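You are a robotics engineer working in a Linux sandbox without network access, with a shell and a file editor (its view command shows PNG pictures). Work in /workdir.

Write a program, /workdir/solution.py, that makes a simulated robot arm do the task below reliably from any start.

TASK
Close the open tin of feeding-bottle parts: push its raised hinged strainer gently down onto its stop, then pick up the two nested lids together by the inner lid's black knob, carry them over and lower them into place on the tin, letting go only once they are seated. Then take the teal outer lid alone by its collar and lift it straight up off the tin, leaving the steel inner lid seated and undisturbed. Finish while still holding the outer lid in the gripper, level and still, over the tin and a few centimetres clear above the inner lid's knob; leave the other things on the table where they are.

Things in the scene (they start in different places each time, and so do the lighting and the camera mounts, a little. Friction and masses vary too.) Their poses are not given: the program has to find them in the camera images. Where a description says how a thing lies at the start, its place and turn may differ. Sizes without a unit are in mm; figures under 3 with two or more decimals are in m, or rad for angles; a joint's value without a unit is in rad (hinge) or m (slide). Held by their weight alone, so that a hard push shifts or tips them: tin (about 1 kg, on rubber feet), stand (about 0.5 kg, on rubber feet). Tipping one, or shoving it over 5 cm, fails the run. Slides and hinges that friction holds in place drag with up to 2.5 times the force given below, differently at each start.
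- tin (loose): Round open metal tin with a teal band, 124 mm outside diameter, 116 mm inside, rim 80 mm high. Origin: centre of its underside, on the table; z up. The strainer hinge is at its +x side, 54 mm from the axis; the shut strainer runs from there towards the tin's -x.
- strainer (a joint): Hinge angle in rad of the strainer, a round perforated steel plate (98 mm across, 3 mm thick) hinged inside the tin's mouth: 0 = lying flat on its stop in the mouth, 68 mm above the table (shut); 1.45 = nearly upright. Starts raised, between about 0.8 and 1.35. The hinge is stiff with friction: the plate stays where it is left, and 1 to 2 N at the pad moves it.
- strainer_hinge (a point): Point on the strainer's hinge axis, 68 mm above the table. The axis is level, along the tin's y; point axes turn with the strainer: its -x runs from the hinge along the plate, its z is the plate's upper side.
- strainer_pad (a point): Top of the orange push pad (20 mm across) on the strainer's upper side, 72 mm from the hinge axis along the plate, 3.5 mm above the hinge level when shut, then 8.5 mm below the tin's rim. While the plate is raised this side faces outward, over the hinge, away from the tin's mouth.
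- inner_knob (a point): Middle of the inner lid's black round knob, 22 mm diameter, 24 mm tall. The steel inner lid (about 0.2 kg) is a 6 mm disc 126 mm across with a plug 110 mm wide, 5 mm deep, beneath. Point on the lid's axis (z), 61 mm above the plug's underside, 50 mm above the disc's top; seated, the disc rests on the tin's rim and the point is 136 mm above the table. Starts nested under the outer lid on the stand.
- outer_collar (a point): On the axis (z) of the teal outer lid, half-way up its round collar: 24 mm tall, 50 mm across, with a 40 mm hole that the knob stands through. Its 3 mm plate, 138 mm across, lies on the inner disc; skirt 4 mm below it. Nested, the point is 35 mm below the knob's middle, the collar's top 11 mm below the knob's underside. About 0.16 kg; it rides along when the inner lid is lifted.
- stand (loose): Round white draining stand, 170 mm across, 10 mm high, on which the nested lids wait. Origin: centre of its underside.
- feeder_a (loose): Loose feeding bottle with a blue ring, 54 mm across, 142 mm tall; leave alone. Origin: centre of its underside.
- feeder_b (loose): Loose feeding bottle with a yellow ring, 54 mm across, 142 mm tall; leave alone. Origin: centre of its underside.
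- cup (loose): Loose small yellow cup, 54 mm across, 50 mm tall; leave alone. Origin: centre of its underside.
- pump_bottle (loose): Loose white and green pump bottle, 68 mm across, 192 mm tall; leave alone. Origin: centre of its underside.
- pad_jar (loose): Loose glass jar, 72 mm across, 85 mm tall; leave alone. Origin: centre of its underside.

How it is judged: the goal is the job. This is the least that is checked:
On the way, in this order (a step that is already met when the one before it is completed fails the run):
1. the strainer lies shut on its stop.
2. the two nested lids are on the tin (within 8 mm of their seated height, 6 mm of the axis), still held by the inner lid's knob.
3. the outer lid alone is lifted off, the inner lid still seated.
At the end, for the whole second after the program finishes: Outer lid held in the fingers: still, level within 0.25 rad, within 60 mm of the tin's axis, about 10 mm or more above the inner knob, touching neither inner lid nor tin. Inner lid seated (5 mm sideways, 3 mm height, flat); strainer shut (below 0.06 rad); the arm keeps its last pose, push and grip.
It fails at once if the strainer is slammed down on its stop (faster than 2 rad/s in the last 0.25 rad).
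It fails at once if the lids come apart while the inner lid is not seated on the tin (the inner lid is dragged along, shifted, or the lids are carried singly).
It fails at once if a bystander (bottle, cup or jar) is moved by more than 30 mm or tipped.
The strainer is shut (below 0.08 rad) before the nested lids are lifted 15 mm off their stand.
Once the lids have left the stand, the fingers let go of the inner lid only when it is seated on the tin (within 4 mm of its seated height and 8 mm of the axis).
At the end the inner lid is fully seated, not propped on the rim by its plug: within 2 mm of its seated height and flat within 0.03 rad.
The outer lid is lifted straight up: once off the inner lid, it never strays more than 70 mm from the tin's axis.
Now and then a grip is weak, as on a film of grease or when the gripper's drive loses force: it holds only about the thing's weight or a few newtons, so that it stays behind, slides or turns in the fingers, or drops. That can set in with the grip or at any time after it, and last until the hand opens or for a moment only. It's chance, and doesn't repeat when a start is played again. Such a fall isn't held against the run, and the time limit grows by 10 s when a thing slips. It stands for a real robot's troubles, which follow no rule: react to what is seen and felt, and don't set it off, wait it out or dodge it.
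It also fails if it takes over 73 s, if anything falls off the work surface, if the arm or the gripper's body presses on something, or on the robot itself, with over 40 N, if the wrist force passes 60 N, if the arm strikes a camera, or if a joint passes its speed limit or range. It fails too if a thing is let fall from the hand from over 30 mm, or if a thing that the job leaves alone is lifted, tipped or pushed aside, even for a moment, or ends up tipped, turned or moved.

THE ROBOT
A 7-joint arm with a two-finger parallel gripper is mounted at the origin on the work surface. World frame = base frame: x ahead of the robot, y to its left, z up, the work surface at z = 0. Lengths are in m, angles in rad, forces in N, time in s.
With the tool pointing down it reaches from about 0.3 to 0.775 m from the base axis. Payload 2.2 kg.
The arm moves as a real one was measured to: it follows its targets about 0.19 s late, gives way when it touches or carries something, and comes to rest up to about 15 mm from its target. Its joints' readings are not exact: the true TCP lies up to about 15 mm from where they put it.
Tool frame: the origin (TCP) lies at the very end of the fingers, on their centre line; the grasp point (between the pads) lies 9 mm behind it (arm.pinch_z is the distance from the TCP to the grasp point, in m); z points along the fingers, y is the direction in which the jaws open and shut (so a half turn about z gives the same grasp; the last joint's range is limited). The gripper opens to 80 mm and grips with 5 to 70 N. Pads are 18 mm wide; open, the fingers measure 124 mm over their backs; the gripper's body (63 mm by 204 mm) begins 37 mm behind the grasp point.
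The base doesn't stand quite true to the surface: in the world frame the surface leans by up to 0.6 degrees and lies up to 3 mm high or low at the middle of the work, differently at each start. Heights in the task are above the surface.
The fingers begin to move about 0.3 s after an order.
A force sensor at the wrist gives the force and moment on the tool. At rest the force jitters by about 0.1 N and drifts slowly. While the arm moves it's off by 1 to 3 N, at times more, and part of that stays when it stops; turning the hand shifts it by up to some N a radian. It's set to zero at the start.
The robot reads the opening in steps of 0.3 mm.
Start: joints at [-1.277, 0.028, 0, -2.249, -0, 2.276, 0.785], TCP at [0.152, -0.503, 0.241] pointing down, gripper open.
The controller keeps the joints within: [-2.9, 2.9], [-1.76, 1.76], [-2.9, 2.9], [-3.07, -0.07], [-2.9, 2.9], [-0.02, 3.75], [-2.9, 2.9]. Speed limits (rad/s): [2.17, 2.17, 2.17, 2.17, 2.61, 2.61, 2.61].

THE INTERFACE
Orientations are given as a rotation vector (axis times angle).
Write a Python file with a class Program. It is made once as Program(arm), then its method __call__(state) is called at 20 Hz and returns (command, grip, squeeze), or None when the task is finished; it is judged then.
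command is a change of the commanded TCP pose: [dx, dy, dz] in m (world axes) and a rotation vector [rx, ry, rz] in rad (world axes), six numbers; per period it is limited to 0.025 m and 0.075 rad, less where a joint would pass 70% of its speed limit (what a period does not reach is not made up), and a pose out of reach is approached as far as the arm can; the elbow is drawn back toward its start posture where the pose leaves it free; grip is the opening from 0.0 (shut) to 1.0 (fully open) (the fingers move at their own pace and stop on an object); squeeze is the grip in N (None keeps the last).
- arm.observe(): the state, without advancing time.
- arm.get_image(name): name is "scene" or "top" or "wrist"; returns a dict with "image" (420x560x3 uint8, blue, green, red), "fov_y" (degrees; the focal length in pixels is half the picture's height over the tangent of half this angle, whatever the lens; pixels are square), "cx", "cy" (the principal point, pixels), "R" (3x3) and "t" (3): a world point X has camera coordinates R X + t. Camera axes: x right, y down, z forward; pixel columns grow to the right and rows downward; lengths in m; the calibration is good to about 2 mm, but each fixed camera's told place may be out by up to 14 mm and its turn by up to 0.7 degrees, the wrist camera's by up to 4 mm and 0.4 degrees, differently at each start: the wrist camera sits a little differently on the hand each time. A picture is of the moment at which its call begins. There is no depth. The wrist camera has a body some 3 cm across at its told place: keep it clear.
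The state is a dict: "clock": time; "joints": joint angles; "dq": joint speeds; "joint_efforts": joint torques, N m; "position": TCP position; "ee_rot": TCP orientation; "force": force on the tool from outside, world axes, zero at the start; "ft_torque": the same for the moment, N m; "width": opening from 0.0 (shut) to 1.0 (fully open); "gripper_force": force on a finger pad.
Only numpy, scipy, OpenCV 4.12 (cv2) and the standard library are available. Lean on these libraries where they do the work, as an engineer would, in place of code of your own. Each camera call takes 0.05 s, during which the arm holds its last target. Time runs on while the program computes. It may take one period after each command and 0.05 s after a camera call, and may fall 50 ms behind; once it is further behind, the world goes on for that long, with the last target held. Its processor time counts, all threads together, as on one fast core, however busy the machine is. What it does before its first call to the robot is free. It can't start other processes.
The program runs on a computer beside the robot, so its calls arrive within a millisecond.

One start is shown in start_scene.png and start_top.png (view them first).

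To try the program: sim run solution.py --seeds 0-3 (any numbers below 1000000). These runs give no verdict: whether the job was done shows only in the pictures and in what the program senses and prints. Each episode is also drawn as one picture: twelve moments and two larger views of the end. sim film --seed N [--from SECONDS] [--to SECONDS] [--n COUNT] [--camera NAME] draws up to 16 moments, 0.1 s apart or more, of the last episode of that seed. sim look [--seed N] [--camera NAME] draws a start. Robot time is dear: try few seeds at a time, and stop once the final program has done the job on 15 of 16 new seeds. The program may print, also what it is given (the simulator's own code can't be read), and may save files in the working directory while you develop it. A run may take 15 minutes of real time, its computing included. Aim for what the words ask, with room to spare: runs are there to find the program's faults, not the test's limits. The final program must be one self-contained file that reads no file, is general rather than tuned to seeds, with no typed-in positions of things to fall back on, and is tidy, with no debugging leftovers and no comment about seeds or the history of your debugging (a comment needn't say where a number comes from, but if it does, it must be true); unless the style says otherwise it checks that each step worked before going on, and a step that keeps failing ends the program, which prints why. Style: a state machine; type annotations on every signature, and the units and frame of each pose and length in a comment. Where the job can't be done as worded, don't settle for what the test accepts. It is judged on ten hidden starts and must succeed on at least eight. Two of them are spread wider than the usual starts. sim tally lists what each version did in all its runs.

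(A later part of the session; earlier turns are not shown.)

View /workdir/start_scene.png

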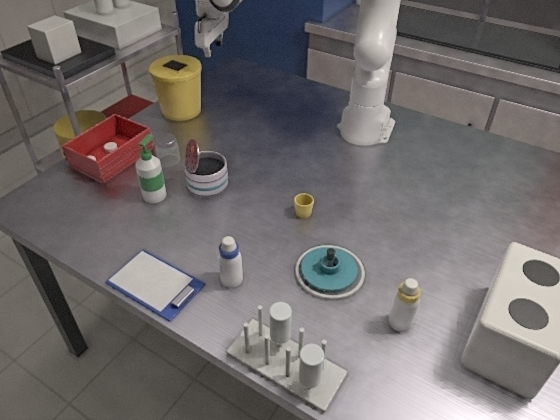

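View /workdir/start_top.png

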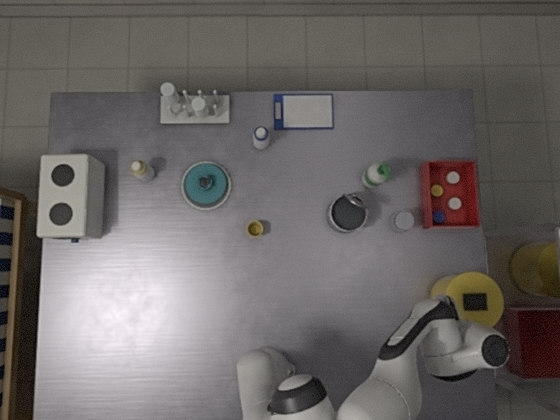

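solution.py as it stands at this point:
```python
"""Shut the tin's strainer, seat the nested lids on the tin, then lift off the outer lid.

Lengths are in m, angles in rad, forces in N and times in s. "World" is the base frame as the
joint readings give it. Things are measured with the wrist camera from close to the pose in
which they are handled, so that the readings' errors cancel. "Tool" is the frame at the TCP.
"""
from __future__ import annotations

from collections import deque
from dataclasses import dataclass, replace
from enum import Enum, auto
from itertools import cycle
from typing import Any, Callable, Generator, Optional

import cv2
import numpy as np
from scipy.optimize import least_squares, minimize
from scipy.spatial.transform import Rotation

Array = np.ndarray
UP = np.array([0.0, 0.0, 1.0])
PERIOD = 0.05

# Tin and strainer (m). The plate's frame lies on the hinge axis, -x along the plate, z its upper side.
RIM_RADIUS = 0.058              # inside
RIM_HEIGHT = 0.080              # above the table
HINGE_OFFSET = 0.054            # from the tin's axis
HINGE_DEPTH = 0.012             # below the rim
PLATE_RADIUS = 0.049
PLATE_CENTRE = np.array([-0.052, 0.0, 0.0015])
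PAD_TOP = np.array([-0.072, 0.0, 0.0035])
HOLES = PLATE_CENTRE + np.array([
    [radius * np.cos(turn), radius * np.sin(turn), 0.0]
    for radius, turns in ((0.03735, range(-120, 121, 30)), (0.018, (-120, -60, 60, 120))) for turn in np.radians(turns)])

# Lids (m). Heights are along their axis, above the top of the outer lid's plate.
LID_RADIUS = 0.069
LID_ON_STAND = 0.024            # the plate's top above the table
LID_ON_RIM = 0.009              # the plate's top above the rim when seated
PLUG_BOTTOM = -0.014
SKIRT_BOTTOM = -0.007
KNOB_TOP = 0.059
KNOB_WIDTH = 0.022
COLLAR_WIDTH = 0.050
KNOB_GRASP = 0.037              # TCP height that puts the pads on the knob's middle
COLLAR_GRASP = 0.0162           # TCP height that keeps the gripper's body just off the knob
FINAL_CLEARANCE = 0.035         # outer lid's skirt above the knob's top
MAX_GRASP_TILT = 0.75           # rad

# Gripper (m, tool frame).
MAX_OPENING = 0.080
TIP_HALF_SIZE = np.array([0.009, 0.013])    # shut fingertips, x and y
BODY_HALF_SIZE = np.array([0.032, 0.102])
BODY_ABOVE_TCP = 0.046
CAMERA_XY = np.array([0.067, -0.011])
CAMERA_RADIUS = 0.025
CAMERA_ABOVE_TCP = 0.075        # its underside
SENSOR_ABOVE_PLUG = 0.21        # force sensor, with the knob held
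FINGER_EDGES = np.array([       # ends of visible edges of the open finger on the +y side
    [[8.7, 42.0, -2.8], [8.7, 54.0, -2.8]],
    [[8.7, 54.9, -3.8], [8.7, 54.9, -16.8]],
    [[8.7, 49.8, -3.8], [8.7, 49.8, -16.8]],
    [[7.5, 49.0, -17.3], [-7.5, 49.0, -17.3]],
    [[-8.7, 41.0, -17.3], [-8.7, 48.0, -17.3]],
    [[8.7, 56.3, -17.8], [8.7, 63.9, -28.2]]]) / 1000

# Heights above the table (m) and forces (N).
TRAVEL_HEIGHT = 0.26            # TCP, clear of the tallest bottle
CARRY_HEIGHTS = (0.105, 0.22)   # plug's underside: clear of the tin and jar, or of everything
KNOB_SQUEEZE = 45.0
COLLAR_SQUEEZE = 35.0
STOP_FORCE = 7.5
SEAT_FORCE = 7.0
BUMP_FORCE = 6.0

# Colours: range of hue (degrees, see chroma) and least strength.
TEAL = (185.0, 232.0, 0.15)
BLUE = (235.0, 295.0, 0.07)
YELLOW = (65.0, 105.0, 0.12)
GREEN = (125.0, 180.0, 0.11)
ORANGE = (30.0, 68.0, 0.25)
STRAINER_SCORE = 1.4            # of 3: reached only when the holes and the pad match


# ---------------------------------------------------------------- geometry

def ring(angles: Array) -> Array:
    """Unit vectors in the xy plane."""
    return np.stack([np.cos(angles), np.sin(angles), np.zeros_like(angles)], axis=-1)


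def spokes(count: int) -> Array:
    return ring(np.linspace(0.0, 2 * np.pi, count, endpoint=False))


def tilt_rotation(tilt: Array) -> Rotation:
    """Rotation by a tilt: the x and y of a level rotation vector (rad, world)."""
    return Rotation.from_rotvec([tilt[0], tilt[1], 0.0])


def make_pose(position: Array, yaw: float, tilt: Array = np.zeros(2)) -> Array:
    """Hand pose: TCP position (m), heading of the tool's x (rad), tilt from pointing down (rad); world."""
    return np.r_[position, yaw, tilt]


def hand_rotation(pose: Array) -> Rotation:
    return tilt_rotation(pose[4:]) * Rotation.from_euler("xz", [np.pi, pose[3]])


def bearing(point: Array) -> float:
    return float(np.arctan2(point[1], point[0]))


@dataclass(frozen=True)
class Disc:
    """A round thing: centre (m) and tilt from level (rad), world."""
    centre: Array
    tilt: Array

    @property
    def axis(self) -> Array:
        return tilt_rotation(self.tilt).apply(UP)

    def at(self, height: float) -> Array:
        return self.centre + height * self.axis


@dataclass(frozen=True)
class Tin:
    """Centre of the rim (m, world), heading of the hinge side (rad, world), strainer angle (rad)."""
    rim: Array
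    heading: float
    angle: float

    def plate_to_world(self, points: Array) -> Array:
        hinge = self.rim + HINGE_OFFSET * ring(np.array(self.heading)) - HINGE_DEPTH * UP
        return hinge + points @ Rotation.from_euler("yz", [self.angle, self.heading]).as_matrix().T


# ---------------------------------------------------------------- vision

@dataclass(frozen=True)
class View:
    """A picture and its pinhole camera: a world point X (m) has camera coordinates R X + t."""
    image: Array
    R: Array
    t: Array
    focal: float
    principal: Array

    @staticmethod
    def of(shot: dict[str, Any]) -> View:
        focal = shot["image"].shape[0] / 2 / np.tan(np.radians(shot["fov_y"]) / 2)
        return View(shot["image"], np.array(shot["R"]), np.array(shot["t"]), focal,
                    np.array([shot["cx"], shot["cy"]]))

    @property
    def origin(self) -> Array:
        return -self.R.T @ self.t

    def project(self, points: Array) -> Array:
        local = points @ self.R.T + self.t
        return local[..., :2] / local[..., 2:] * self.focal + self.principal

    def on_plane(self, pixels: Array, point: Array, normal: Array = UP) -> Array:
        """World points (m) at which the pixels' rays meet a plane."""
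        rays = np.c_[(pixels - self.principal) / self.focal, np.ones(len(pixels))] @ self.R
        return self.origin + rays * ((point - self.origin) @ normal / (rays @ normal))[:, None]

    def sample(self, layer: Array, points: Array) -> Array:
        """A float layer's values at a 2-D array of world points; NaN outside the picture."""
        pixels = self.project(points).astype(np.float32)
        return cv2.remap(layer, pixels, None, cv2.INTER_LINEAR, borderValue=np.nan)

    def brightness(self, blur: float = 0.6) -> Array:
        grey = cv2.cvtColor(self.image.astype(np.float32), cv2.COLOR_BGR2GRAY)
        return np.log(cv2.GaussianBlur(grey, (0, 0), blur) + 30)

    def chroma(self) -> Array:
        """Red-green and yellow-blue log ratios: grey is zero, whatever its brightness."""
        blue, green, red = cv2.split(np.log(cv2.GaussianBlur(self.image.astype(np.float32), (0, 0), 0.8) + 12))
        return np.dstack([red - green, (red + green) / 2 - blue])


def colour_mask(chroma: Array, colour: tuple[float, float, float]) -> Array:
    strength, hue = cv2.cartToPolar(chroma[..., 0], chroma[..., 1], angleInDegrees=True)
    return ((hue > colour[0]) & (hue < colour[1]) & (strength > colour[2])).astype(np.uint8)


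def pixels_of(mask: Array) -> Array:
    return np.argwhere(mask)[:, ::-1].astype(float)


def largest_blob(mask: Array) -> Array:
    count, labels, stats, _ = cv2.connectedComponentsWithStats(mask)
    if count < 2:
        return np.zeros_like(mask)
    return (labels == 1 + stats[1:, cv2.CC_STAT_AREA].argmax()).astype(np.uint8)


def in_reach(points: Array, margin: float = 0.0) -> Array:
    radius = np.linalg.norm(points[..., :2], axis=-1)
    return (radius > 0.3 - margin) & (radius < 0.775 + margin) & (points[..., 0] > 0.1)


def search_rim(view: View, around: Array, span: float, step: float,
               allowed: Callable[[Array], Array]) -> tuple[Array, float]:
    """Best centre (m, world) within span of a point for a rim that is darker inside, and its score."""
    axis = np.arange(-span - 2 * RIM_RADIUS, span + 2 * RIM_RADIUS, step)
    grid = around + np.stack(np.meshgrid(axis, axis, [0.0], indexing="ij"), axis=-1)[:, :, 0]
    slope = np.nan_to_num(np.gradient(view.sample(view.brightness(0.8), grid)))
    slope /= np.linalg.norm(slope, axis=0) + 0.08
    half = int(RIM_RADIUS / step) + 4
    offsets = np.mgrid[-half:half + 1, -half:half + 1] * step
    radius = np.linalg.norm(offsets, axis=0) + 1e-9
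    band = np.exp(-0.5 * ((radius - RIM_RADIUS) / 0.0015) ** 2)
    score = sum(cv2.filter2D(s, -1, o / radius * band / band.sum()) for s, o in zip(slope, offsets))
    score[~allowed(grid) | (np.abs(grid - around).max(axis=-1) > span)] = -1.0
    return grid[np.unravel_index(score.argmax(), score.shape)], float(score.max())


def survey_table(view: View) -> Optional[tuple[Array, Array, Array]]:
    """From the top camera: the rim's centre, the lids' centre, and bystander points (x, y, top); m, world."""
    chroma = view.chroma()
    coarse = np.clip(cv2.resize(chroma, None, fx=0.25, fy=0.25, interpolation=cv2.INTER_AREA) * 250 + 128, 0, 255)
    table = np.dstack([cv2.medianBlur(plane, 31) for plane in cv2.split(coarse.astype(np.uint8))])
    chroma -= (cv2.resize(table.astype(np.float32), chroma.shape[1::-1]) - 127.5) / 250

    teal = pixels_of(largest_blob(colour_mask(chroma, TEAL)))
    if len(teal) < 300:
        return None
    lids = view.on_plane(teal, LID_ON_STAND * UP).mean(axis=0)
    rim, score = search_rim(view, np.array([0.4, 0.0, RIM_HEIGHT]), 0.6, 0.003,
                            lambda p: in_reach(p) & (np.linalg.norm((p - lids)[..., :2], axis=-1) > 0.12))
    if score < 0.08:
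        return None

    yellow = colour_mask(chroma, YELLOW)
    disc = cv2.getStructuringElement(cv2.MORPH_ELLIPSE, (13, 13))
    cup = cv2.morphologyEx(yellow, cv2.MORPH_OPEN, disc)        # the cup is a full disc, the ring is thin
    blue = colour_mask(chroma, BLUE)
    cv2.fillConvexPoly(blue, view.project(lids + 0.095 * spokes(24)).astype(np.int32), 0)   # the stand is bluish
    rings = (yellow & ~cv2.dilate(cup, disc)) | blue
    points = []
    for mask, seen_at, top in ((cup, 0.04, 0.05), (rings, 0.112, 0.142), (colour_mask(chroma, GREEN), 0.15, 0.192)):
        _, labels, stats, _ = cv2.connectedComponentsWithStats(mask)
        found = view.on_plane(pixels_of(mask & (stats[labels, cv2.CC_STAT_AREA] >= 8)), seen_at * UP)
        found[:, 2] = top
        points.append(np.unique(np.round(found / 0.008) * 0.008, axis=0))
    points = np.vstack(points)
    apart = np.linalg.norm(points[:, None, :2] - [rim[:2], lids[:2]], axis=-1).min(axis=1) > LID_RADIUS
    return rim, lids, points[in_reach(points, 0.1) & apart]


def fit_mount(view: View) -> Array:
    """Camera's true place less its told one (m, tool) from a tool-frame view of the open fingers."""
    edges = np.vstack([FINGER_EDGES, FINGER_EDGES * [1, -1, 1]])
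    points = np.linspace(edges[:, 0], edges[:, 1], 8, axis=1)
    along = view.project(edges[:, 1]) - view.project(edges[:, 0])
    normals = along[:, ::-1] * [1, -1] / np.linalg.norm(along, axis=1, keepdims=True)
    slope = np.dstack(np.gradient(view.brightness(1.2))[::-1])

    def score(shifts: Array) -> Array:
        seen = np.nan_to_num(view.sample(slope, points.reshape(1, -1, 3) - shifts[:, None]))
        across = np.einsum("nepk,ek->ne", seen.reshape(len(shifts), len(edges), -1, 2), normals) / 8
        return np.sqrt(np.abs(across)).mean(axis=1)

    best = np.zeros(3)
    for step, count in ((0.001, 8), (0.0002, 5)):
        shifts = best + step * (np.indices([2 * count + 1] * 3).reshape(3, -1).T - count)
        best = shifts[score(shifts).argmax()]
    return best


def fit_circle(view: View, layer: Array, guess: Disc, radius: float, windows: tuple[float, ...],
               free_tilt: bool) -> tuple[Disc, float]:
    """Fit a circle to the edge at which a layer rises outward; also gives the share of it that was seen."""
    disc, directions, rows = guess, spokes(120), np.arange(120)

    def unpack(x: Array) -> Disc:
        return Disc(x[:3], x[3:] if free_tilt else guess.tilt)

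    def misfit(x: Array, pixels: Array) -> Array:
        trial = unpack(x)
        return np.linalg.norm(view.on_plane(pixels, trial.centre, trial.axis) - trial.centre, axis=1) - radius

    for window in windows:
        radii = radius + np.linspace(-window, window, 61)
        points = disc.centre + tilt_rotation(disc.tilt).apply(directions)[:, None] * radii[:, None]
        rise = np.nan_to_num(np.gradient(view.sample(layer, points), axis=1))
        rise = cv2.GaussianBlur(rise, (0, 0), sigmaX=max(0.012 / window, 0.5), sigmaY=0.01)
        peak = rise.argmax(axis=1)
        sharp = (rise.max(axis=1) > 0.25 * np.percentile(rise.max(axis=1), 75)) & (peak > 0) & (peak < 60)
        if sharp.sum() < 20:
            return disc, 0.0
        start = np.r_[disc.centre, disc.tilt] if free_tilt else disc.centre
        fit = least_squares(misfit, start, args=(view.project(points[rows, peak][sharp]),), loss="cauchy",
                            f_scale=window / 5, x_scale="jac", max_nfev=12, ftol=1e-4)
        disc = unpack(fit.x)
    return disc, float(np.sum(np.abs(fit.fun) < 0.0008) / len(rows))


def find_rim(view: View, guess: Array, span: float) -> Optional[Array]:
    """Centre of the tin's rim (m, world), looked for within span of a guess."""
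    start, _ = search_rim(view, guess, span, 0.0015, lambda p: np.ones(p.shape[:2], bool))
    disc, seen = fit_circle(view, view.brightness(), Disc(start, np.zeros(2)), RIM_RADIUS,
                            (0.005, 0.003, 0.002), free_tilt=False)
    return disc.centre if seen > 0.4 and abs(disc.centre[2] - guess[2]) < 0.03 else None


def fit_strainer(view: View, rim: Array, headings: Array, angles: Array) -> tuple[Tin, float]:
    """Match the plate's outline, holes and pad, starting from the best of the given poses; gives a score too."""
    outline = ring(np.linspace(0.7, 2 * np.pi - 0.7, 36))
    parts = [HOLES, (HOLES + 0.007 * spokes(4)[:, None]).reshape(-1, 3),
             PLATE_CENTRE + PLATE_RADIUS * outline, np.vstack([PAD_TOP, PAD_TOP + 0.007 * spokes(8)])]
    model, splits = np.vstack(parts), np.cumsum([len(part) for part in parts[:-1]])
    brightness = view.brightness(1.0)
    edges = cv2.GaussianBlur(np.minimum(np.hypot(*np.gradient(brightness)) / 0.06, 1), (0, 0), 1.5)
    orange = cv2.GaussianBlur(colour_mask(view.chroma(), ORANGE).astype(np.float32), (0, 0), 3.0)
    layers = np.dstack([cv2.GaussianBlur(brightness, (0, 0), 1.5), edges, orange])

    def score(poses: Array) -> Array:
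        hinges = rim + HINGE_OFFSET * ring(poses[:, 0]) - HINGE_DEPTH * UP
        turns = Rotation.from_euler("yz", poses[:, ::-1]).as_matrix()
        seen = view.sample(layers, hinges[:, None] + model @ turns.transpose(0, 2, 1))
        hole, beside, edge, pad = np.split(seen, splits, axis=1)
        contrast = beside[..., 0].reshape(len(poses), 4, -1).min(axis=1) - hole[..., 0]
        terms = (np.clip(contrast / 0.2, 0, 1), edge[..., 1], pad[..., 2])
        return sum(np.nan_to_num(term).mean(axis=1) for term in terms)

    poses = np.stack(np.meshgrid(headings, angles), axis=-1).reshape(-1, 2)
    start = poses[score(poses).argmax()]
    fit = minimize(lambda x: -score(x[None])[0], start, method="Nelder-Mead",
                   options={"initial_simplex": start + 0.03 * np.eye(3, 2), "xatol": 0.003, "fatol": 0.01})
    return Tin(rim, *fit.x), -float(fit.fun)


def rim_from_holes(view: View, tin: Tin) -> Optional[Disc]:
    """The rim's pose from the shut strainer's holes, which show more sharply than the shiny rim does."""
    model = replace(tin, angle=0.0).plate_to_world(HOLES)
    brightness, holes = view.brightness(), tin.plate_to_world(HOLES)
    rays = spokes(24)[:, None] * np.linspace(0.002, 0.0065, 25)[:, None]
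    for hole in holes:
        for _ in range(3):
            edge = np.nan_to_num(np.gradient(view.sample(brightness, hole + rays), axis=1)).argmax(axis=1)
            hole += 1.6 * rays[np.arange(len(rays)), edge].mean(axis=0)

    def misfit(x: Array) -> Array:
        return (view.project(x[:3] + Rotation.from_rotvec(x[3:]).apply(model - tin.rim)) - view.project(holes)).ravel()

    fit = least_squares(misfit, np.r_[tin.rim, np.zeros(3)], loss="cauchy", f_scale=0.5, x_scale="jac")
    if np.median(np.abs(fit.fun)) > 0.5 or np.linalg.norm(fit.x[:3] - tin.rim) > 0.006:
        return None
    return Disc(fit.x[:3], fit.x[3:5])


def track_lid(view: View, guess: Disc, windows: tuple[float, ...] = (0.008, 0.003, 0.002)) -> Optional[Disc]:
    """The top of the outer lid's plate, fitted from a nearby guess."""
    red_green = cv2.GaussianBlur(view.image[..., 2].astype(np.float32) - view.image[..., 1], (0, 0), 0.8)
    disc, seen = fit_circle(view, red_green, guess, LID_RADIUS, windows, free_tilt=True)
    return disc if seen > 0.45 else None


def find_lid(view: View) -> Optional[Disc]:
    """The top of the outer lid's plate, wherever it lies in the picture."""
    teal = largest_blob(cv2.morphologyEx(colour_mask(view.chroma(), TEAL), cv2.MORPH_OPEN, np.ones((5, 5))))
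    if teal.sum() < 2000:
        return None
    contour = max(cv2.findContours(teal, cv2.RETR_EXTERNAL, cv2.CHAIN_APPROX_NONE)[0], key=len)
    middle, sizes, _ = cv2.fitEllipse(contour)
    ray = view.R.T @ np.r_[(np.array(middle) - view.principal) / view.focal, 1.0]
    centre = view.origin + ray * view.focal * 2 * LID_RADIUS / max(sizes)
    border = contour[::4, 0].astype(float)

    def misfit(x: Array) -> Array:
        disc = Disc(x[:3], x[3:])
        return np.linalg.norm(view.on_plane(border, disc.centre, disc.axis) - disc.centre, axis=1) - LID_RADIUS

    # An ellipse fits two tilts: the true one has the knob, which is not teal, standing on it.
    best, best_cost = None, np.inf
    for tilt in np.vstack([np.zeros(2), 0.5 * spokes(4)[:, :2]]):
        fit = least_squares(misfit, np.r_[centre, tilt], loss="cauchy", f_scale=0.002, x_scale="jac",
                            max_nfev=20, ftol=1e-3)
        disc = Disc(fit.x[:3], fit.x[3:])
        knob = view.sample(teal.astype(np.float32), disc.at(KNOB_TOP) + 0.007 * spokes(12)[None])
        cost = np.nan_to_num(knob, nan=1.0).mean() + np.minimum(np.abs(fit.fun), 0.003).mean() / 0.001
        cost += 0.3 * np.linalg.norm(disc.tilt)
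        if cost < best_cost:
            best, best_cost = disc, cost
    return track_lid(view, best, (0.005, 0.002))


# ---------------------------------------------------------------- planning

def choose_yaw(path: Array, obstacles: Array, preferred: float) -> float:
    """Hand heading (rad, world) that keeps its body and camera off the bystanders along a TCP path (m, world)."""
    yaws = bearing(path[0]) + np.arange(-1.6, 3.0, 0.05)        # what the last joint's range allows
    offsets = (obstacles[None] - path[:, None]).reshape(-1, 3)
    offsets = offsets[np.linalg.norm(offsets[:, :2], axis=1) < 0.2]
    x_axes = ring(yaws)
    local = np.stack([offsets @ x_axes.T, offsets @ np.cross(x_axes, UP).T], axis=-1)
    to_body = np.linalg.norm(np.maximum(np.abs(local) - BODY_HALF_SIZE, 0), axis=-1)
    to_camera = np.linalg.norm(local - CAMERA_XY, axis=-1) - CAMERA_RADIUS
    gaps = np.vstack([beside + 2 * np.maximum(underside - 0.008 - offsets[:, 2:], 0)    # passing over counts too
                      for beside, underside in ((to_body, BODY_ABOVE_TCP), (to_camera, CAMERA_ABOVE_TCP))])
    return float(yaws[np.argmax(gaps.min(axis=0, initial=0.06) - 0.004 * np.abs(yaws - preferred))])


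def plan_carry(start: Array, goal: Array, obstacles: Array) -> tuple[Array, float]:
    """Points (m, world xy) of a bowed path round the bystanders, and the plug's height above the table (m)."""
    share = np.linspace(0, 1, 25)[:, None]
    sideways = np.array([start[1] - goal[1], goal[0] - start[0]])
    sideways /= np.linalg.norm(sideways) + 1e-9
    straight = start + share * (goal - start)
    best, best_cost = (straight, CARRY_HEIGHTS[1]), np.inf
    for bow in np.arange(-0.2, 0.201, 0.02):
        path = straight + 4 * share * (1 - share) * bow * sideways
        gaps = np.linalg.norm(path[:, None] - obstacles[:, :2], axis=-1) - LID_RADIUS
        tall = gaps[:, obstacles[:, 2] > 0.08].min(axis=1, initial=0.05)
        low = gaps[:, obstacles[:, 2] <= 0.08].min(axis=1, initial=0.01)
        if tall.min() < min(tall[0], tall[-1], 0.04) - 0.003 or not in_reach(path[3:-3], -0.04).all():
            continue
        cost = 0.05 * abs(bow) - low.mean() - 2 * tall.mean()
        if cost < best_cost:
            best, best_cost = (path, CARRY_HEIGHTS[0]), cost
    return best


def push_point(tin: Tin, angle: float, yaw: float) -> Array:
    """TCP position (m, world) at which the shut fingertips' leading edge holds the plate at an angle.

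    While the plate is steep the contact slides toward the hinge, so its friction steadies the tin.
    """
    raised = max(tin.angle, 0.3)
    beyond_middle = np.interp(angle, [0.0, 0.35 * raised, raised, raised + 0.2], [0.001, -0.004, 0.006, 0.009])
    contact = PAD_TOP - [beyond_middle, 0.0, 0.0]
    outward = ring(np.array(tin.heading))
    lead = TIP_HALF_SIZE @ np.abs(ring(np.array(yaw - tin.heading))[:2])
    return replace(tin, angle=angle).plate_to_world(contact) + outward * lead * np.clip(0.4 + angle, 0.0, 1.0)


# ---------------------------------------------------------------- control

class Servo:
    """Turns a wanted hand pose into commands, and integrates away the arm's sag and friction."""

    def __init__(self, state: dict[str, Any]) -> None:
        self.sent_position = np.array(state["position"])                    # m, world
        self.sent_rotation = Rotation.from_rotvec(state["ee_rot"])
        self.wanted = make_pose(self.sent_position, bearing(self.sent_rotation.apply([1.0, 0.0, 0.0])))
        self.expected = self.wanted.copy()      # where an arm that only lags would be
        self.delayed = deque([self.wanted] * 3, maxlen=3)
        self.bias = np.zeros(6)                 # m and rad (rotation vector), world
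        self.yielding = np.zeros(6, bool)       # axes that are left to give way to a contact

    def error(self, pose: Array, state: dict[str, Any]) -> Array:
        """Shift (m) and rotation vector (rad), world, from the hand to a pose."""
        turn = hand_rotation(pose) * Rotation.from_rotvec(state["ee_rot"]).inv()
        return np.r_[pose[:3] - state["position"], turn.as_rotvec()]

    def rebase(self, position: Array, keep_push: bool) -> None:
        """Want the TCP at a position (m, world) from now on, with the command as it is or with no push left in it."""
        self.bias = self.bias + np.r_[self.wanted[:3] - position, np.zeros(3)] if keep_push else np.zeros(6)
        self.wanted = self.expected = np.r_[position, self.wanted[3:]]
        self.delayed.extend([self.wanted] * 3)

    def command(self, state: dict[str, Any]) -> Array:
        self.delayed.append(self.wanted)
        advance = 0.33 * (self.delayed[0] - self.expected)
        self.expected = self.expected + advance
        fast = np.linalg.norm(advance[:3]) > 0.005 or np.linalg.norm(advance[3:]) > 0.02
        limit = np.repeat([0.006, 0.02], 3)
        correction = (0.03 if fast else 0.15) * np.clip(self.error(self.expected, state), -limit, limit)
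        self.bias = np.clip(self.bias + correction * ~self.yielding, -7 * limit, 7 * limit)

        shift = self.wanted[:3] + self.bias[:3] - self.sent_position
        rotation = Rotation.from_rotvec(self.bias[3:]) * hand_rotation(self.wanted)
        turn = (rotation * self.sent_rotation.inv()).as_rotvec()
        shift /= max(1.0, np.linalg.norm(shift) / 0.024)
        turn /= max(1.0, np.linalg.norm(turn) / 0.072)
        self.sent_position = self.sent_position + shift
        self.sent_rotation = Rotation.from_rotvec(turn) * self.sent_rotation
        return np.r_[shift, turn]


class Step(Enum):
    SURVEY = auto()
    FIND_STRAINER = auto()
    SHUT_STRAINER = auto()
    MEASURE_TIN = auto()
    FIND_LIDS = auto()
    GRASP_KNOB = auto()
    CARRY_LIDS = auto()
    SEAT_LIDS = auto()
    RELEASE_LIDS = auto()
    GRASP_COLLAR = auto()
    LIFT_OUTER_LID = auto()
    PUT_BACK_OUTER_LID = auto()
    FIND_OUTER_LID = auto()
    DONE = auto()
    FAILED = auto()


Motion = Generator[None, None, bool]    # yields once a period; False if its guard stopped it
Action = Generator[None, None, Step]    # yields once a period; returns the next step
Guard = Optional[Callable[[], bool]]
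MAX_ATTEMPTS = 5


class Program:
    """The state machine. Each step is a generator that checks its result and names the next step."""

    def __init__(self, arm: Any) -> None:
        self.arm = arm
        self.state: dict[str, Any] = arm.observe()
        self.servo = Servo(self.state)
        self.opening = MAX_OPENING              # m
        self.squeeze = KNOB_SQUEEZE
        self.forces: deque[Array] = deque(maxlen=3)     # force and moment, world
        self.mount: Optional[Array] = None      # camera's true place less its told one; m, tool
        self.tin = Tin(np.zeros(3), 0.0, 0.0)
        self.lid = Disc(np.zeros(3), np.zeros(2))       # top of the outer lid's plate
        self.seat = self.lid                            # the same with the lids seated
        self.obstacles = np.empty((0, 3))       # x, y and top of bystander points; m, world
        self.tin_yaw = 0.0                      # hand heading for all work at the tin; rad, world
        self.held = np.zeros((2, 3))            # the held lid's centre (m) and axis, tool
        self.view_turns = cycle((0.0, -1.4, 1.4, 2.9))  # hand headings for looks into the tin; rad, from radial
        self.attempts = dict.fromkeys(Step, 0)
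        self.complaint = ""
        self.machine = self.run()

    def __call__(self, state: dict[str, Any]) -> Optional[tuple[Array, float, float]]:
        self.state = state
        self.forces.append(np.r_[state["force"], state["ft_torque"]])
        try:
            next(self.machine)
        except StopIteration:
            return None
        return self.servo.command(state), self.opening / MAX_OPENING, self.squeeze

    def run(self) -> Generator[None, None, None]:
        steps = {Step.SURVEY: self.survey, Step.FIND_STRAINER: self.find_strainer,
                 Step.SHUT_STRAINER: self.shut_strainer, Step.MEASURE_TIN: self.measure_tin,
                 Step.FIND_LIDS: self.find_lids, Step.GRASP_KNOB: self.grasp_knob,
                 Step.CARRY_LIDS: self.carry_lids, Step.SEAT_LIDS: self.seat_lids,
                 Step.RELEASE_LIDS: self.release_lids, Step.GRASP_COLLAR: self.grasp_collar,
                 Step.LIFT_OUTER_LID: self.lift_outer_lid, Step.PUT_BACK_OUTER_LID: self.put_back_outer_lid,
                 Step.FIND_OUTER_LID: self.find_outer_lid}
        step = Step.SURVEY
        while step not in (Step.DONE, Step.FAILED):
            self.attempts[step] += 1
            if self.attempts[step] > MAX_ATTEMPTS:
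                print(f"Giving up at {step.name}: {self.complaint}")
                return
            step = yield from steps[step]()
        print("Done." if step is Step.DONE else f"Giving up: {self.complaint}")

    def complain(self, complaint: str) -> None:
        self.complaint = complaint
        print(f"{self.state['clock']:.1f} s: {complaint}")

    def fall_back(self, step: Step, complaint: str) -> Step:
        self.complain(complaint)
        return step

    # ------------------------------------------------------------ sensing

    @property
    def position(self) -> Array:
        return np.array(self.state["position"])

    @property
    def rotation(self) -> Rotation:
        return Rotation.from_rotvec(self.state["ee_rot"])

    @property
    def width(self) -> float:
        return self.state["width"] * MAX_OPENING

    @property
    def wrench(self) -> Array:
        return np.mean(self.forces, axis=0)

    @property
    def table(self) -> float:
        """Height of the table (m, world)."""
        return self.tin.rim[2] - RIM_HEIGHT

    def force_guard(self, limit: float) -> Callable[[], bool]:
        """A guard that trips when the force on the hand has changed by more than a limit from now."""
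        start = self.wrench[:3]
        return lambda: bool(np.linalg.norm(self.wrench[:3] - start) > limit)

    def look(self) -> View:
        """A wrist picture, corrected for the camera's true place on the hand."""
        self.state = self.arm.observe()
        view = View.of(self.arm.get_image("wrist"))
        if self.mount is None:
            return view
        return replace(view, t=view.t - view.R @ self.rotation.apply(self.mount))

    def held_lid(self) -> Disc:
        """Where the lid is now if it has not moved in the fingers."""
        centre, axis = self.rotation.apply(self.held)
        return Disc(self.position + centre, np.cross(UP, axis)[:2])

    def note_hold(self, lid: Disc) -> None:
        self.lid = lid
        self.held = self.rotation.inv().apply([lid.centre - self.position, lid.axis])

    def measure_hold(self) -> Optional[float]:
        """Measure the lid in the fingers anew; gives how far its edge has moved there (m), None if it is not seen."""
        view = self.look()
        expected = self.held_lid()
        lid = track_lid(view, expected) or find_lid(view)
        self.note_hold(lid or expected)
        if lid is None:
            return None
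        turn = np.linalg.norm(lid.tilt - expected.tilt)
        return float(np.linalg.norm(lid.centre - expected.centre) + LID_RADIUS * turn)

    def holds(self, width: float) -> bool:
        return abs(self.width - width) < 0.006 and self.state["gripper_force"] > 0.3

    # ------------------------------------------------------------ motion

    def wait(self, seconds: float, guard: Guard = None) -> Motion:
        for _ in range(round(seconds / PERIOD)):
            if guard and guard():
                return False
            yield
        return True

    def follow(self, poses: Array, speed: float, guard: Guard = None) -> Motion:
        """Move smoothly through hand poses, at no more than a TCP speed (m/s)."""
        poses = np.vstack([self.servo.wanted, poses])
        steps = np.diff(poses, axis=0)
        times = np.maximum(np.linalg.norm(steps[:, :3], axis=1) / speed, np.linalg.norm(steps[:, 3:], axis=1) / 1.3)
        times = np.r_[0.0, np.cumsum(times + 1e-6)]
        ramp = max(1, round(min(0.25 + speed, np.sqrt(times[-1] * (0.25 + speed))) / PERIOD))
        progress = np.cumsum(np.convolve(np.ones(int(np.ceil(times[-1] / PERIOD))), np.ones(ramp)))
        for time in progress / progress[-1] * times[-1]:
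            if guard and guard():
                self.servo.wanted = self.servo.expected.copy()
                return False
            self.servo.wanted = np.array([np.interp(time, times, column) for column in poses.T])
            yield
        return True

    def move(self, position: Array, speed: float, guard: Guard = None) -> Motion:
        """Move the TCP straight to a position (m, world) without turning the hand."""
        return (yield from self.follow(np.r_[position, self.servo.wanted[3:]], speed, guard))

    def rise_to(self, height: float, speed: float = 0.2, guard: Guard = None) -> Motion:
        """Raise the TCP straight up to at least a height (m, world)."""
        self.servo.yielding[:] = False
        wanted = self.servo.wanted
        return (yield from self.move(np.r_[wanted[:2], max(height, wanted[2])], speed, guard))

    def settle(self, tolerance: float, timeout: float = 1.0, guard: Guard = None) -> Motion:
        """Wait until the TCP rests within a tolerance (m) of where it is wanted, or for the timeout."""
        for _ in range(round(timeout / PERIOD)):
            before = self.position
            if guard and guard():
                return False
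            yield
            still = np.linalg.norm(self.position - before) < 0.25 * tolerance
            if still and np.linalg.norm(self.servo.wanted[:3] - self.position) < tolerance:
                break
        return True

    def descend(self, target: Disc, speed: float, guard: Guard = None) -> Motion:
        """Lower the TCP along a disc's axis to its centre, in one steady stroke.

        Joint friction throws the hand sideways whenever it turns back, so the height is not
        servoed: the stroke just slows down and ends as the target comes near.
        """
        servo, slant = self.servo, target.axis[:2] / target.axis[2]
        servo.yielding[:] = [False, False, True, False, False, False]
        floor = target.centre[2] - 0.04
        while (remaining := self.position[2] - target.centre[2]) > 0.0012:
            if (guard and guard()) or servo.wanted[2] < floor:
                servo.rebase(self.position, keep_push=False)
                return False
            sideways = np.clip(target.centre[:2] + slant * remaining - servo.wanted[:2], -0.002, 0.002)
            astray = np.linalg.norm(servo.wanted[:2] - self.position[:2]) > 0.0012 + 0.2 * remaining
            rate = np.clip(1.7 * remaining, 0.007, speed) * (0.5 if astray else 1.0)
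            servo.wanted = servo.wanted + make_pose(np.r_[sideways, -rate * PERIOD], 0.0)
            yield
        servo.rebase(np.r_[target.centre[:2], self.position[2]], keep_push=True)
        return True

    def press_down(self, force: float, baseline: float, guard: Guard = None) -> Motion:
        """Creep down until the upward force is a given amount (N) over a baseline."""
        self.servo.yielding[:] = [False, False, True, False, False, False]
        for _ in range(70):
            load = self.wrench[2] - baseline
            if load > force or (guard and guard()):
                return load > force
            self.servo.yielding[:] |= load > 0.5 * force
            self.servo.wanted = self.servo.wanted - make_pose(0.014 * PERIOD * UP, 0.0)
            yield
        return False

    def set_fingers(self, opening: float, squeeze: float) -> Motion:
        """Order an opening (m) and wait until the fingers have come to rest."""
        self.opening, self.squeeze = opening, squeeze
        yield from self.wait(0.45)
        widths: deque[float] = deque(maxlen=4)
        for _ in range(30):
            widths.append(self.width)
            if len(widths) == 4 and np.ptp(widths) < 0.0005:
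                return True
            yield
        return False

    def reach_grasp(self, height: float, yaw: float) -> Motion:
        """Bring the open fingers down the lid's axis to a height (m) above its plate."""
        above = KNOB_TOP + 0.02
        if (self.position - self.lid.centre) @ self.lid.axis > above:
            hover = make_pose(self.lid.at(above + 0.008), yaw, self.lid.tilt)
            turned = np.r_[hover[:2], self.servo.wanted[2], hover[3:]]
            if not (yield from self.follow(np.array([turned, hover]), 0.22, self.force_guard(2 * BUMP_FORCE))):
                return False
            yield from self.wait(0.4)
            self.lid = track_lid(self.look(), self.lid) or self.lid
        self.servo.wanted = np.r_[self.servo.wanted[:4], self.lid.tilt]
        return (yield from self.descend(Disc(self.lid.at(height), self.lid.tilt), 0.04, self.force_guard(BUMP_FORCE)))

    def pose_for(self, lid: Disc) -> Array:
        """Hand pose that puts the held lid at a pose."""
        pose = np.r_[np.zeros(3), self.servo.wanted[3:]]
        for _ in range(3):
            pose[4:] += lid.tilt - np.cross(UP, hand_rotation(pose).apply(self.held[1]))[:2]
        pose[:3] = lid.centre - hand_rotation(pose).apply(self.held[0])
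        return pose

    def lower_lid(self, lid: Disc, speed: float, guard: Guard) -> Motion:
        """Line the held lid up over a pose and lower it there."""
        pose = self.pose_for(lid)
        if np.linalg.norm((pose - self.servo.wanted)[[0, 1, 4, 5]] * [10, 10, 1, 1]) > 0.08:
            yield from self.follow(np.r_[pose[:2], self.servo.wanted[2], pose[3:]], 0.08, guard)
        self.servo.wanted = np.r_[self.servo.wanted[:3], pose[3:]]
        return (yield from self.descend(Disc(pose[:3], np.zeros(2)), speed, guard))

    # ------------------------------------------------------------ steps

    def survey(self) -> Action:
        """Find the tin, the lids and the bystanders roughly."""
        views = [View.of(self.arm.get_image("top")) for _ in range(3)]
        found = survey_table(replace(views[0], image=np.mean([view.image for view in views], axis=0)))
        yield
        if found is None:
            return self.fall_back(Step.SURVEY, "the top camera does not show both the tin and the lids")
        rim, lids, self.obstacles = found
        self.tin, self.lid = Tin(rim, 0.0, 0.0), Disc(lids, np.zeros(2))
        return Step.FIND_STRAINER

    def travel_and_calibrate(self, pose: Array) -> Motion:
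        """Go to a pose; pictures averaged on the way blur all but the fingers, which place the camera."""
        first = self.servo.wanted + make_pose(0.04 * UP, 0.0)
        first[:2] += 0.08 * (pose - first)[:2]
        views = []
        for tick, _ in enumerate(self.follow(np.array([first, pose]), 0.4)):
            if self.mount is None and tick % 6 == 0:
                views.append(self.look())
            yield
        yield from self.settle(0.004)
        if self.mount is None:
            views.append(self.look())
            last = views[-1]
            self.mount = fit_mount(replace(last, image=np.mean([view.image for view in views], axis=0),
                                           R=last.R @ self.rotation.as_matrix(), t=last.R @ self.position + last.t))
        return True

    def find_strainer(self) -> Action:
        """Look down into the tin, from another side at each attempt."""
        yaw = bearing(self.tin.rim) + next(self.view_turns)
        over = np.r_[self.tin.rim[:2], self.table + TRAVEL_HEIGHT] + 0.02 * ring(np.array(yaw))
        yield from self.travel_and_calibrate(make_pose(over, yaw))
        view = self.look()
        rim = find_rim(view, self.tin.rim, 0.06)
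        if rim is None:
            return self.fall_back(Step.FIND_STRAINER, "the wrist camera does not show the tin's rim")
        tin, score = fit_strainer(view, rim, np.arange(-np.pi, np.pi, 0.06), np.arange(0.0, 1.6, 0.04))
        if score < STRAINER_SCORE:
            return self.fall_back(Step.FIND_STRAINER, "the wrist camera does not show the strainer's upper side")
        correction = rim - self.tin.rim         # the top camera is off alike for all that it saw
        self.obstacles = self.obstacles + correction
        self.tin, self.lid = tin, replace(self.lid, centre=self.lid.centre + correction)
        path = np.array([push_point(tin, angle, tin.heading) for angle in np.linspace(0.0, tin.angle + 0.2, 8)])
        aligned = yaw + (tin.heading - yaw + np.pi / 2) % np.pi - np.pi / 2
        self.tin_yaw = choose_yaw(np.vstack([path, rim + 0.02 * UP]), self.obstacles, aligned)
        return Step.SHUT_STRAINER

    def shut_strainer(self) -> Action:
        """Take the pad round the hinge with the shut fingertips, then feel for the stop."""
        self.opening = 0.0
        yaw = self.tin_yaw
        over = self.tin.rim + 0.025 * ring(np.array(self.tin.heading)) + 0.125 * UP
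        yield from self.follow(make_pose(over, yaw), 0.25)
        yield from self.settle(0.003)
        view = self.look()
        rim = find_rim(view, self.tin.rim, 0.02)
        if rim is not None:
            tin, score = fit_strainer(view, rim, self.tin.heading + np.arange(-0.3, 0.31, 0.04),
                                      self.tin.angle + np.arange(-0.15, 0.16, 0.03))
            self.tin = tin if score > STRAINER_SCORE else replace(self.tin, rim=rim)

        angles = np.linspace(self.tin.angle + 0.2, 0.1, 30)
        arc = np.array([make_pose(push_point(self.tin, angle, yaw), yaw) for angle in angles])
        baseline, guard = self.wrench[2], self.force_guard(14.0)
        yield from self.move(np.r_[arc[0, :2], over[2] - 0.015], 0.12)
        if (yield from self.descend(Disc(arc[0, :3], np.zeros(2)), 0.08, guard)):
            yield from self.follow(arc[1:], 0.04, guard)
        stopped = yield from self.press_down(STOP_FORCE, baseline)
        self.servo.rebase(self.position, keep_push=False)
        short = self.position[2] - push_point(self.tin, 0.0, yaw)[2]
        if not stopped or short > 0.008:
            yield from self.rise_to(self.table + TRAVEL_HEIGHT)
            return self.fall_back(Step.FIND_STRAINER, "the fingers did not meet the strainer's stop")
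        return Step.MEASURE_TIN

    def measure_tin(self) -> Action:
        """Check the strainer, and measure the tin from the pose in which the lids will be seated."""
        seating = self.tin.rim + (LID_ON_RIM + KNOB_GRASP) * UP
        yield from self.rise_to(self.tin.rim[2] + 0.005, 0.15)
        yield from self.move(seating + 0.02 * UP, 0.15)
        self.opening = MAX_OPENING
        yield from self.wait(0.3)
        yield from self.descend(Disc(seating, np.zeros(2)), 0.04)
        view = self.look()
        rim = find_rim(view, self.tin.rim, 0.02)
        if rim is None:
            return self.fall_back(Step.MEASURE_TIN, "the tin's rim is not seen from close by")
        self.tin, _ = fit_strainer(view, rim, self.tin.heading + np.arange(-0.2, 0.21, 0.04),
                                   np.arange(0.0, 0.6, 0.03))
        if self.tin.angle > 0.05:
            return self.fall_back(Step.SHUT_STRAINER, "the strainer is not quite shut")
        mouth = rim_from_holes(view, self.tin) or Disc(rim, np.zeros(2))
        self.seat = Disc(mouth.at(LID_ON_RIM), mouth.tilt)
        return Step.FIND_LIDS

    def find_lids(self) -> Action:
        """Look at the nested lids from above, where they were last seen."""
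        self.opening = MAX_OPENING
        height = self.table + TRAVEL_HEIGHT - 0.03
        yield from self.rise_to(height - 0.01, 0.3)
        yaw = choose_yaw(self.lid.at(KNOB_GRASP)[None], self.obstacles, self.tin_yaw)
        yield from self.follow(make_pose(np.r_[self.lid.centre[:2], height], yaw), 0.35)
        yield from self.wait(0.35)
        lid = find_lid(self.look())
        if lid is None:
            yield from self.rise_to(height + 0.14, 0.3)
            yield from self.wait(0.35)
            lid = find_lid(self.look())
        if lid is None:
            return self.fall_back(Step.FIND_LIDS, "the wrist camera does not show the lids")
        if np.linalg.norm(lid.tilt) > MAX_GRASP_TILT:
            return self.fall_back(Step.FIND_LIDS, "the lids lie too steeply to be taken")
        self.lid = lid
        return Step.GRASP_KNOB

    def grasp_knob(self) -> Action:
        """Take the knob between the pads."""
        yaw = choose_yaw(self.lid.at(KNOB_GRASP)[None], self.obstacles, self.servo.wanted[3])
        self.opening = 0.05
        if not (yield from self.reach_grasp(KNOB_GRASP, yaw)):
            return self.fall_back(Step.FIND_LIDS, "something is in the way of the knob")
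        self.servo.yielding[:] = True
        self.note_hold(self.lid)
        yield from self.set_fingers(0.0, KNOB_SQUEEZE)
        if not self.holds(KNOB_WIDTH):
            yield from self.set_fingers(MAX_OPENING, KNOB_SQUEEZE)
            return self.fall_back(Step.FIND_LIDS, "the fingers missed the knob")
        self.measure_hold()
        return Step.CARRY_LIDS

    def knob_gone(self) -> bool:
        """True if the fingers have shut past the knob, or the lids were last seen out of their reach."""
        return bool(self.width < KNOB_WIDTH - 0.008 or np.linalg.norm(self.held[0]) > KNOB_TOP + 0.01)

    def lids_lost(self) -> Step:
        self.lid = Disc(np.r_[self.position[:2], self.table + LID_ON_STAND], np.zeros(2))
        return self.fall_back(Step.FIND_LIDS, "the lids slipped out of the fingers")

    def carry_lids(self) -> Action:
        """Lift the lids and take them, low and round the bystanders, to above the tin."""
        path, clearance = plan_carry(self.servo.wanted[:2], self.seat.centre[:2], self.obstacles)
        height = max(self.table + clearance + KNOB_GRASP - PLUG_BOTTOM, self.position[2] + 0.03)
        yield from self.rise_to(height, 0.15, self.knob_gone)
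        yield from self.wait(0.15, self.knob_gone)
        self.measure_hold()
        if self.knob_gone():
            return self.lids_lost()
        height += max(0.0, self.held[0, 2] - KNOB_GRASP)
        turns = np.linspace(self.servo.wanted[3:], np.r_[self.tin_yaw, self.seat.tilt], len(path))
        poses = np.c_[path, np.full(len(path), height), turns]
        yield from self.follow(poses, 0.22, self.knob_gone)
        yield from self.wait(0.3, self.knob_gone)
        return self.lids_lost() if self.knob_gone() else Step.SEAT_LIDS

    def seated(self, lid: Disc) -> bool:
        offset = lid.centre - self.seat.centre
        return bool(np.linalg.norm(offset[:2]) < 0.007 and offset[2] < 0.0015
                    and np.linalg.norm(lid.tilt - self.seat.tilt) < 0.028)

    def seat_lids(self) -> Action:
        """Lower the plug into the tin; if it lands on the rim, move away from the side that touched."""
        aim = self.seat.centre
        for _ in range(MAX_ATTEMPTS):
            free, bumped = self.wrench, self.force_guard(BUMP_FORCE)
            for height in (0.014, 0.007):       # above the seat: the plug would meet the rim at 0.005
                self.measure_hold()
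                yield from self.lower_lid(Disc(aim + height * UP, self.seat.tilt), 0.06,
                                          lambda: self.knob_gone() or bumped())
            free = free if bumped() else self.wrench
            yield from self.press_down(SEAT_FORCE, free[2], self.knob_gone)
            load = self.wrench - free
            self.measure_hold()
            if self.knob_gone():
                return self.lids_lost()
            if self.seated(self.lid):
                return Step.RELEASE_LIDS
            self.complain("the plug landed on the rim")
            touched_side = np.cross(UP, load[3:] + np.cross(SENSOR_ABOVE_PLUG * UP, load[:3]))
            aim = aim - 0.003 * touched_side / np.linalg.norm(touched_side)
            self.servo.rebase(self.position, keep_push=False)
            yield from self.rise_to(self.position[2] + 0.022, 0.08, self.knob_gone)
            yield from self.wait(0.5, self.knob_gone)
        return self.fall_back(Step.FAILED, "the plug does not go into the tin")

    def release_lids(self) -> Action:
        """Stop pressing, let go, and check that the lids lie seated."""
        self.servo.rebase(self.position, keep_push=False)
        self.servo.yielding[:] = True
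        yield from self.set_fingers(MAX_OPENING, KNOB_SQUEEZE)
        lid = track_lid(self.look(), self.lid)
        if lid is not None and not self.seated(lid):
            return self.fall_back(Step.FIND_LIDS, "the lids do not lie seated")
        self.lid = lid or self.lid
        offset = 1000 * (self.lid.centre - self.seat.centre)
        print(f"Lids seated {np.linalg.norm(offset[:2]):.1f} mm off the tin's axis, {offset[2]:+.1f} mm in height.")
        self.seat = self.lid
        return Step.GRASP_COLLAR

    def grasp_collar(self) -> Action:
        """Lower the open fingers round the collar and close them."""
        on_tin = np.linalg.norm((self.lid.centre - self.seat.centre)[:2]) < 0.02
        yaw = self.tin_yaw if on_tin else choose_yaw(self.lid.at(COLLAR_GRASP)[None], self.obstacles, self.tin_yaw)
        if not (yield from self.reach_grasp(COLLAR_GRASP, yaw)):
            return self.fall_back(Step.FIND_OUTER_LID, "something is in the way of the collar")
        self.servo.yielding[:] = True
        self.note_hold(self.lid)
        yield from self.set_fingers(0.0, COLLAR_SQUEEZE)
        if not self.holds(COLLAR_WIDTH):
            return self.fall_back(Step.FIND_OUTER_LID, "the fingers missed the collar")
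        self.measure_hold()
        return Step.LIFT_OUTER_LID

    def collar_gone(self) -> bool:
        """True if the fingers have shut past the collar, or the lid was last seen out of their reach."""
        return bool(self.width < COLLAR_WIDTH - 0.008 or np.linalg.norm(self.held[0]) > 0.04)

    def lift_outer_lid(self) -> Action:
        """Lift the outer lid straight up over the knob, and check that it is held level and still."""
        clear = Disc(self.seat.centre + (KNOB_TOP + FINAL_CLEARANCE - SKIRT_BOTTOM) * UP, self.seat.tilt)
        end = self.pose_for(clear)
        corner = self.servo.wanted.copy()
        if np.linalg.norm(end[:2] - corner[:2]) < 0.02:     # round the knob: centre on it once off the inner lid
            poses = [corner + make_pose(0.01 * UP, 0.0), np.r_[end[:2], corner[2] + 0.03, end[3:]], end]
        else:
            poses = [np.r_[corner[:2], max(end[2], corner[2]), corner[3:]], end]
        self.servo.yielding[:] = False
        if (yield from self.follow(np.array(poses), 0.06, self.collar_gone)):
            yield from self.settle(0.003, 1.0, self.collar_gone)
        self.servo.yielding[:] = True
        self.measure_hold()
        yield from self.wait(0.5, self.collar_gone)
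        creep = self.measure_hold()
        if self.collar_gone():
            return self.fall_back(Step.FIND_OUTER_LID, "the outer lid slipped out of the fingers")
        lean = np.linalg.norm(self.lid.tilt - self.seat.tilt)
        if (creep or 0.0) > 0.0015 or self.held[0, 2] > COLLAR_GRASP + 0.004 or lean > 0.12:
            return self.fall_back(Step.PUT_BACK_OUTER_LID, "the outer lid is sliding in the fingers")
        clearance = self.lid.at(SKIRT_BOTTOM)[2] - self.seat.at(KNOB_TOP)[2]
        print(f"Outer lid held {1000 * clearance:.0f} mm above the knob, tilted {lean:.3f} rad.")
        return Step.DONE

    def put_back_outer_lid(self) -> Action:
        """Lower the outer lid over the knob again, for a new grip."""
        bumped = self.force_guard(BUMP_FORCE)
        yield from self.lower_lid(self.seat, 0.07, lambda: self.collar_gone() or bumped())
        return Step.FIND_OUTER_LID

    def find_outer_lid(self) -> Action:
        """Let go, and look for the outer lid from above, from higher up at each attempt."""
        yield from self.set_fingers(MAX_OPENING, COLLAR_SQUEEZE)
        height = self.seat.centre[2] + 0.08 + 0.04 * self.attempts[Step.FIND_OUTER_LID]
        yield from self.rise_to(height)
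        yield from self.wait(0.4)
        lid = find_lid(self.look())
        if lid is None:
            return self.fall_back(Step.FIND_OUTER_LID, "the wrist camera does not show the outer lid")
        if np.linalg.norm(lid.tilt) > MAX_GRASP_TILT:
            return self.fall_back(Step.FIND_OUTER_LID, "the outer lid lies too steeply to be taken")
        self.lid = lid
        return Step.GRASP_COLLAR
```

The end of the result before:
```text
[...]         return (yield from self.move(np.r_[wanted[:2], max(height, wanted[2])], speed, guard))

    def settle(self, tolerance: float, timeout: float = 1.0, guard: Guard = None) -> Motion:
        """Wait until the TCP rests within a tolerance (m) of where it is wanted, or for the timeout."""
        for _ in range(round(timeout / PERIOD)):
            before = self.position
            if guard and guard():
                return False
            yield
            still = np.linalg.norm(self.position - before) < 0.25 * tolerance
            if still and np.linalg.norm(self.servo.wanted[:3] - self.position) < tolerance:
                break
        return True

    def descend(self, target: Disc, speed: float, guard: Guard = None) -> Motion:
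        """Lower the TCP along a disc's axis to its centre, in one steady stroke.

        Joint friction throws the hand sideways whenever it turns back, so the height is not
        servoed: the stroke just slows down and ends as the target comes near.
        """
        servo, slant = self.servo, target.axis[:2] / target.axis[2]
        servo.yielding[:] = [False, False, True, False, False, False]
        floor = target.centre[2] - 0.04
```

```bash
cd /workdir; python3 - <<'E'
s=open('solution.py').read()
i=s.index("HOLES = PLATE");j=s.index("\n# Lids (m)")
s=s[:i]+"""HOLE_RINGS = ((0.03735, range(-120, 121, 30)), (0.018, (-120, -60, 60, 120)))     # radius, degrees from +x
HOLES = PLATE_CENTRE + np.array([[radius * np.cos(turn), radius * np.sin(turn), 0.0]
                                 for radius, turns in HOLE_RINGS for turn in np.radians(turns)])
"""+s[j:]
s=s.replace("# ends of visible edges of the open finger on the +y side","# ends of visible edges of the open finger on the +y side, listed in mm")
open('solution.py','w').write(s)
E
sim run solution.py --seeds 100-107
```

```text
seed 100: ran (40.2 s, 0.05 s of it while the program computed)
  peaks (forces smoothed over 0.04 s; joint_speed as a share of its limit): {'wrist_N': 9.72, 'joint_speed': 0.49}
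  printed:
    Lids seated 1.5 mm off the tin's axis, +0.1 mm in height.
    Outer lid held 38 mm above the knob, tilted 0.001 rad.
    Done.
seed 101: ran (35.61 s, 0.06 s of it while the program computed)
  peaks (forces smoothed over 0.04 s; joint_speed as a share of its limit): {'wrist_N': 10.34, 'joint_speed': 0.31}
  printed:
    Lids seated 1.7 mm off the tin's axis, -0.1 mm in height.
    Outer lid held 37 mm above the knob, tilted 0.004 rad.
    Done.
seed 102: ran (37.4 s, 0.05 s of it while the program computed)
  peaks (forces smoothed over 0.04 s; joint_speed as a share of its limit): {'wrist_N': 8.14, 'joint_speed': 0.45}
  printed:
    Lids seated 2.0 mm off the tin's axis, -0.0 mm in height.
    Outer lid held 37 mm above the knob, tilted 0.004 rad.
    Done.
seed 103: ran (39.47 s, 0.07 s of it while the program computed)
  peaks (forces smoothed over 0.04 s; joint_speed as a share of its limit): {'wrist_N': 9.57, 'joint_speed': 0.54}
  printed:
    Lids seated 0.6 mm off the tin's axis, +0.1 mm in height.
    Outer lid held 37 mm above the knob, tilted 0.005 rad.
    Done.
seed 104: ran (36.1 s)
  peaks (forces smoothed over 0.04 s; joint_speed as a share of its limit): {'wrist_N': 8.84, 'joint_speed': 0.34}
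  printed:
    Lids seated 2.1 mm off the tin's axis, +0.0 mm in height.
    Outer lid held 37 mm above the knob, tilted 0.002 rad.
    Done.
seed 105: ran (42.9 s)
  peaks (forces smoothed over 0.04 s; joint_speed as a share of its limit): {'wrist_N': 9.28, 'joint_speed': 0.34}
  printed:
    21.9 s: the lids slipped out of the fingers
    Lids seated 2.3 mm off the tin's axis, -0.1 mm in height.
    Outer lid held 37 mm above the knob, tilted 0.003 rad.
    Done.
seed 106: ran (38.91 s, 0.11 s of it while the program computed)
  peaks (forces smoothed over 0.04 s; joint_speed as a share of its limit): {'wrist_N': 9.16, 'joint_speed': 0.49}
  printed:
    Lids seated 1.0 mm off the tin's axis, +0.1 mm in height.
    Outer lid held 37 mm above the knob, tilted 0.002 rad.
    Done.
seed 107: ran (36.91 s, 0.06 s of it while the program computed)
  peaks (forces smoothed over 0.04 s; joint_speed as a share of its limit): {'wrist_N': 9.78, 'joint_speed': 0.45}
  printed:
    Lids seated 1.3 mm off the tin's axis, -0.1 mm in height.
    Outer lid held 37 mm above the knob, tilted 0.002 rad.
    Done.
seed 100 drawn, picture: /workdir/pics/film_27_100.png
seed 101 drawn, picture: /workdir/pics/film_27_101.png
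seed 102 drawn, picture: /workdir/pics/film_27_102.png
seed 103 drawn, picture: /workdir/pics/film_27_103.png
seed 104 drawn, picture: /workdir/pics/film_27_104.png
seed 105 drawn, picture: /workdir/pics/film_27_105.png
seed 106 drawn, picture: /workdir/pics/film_27_106.png
seed 107 drawn, picture: /workdir/pics/film_27_107.png
8 run
```

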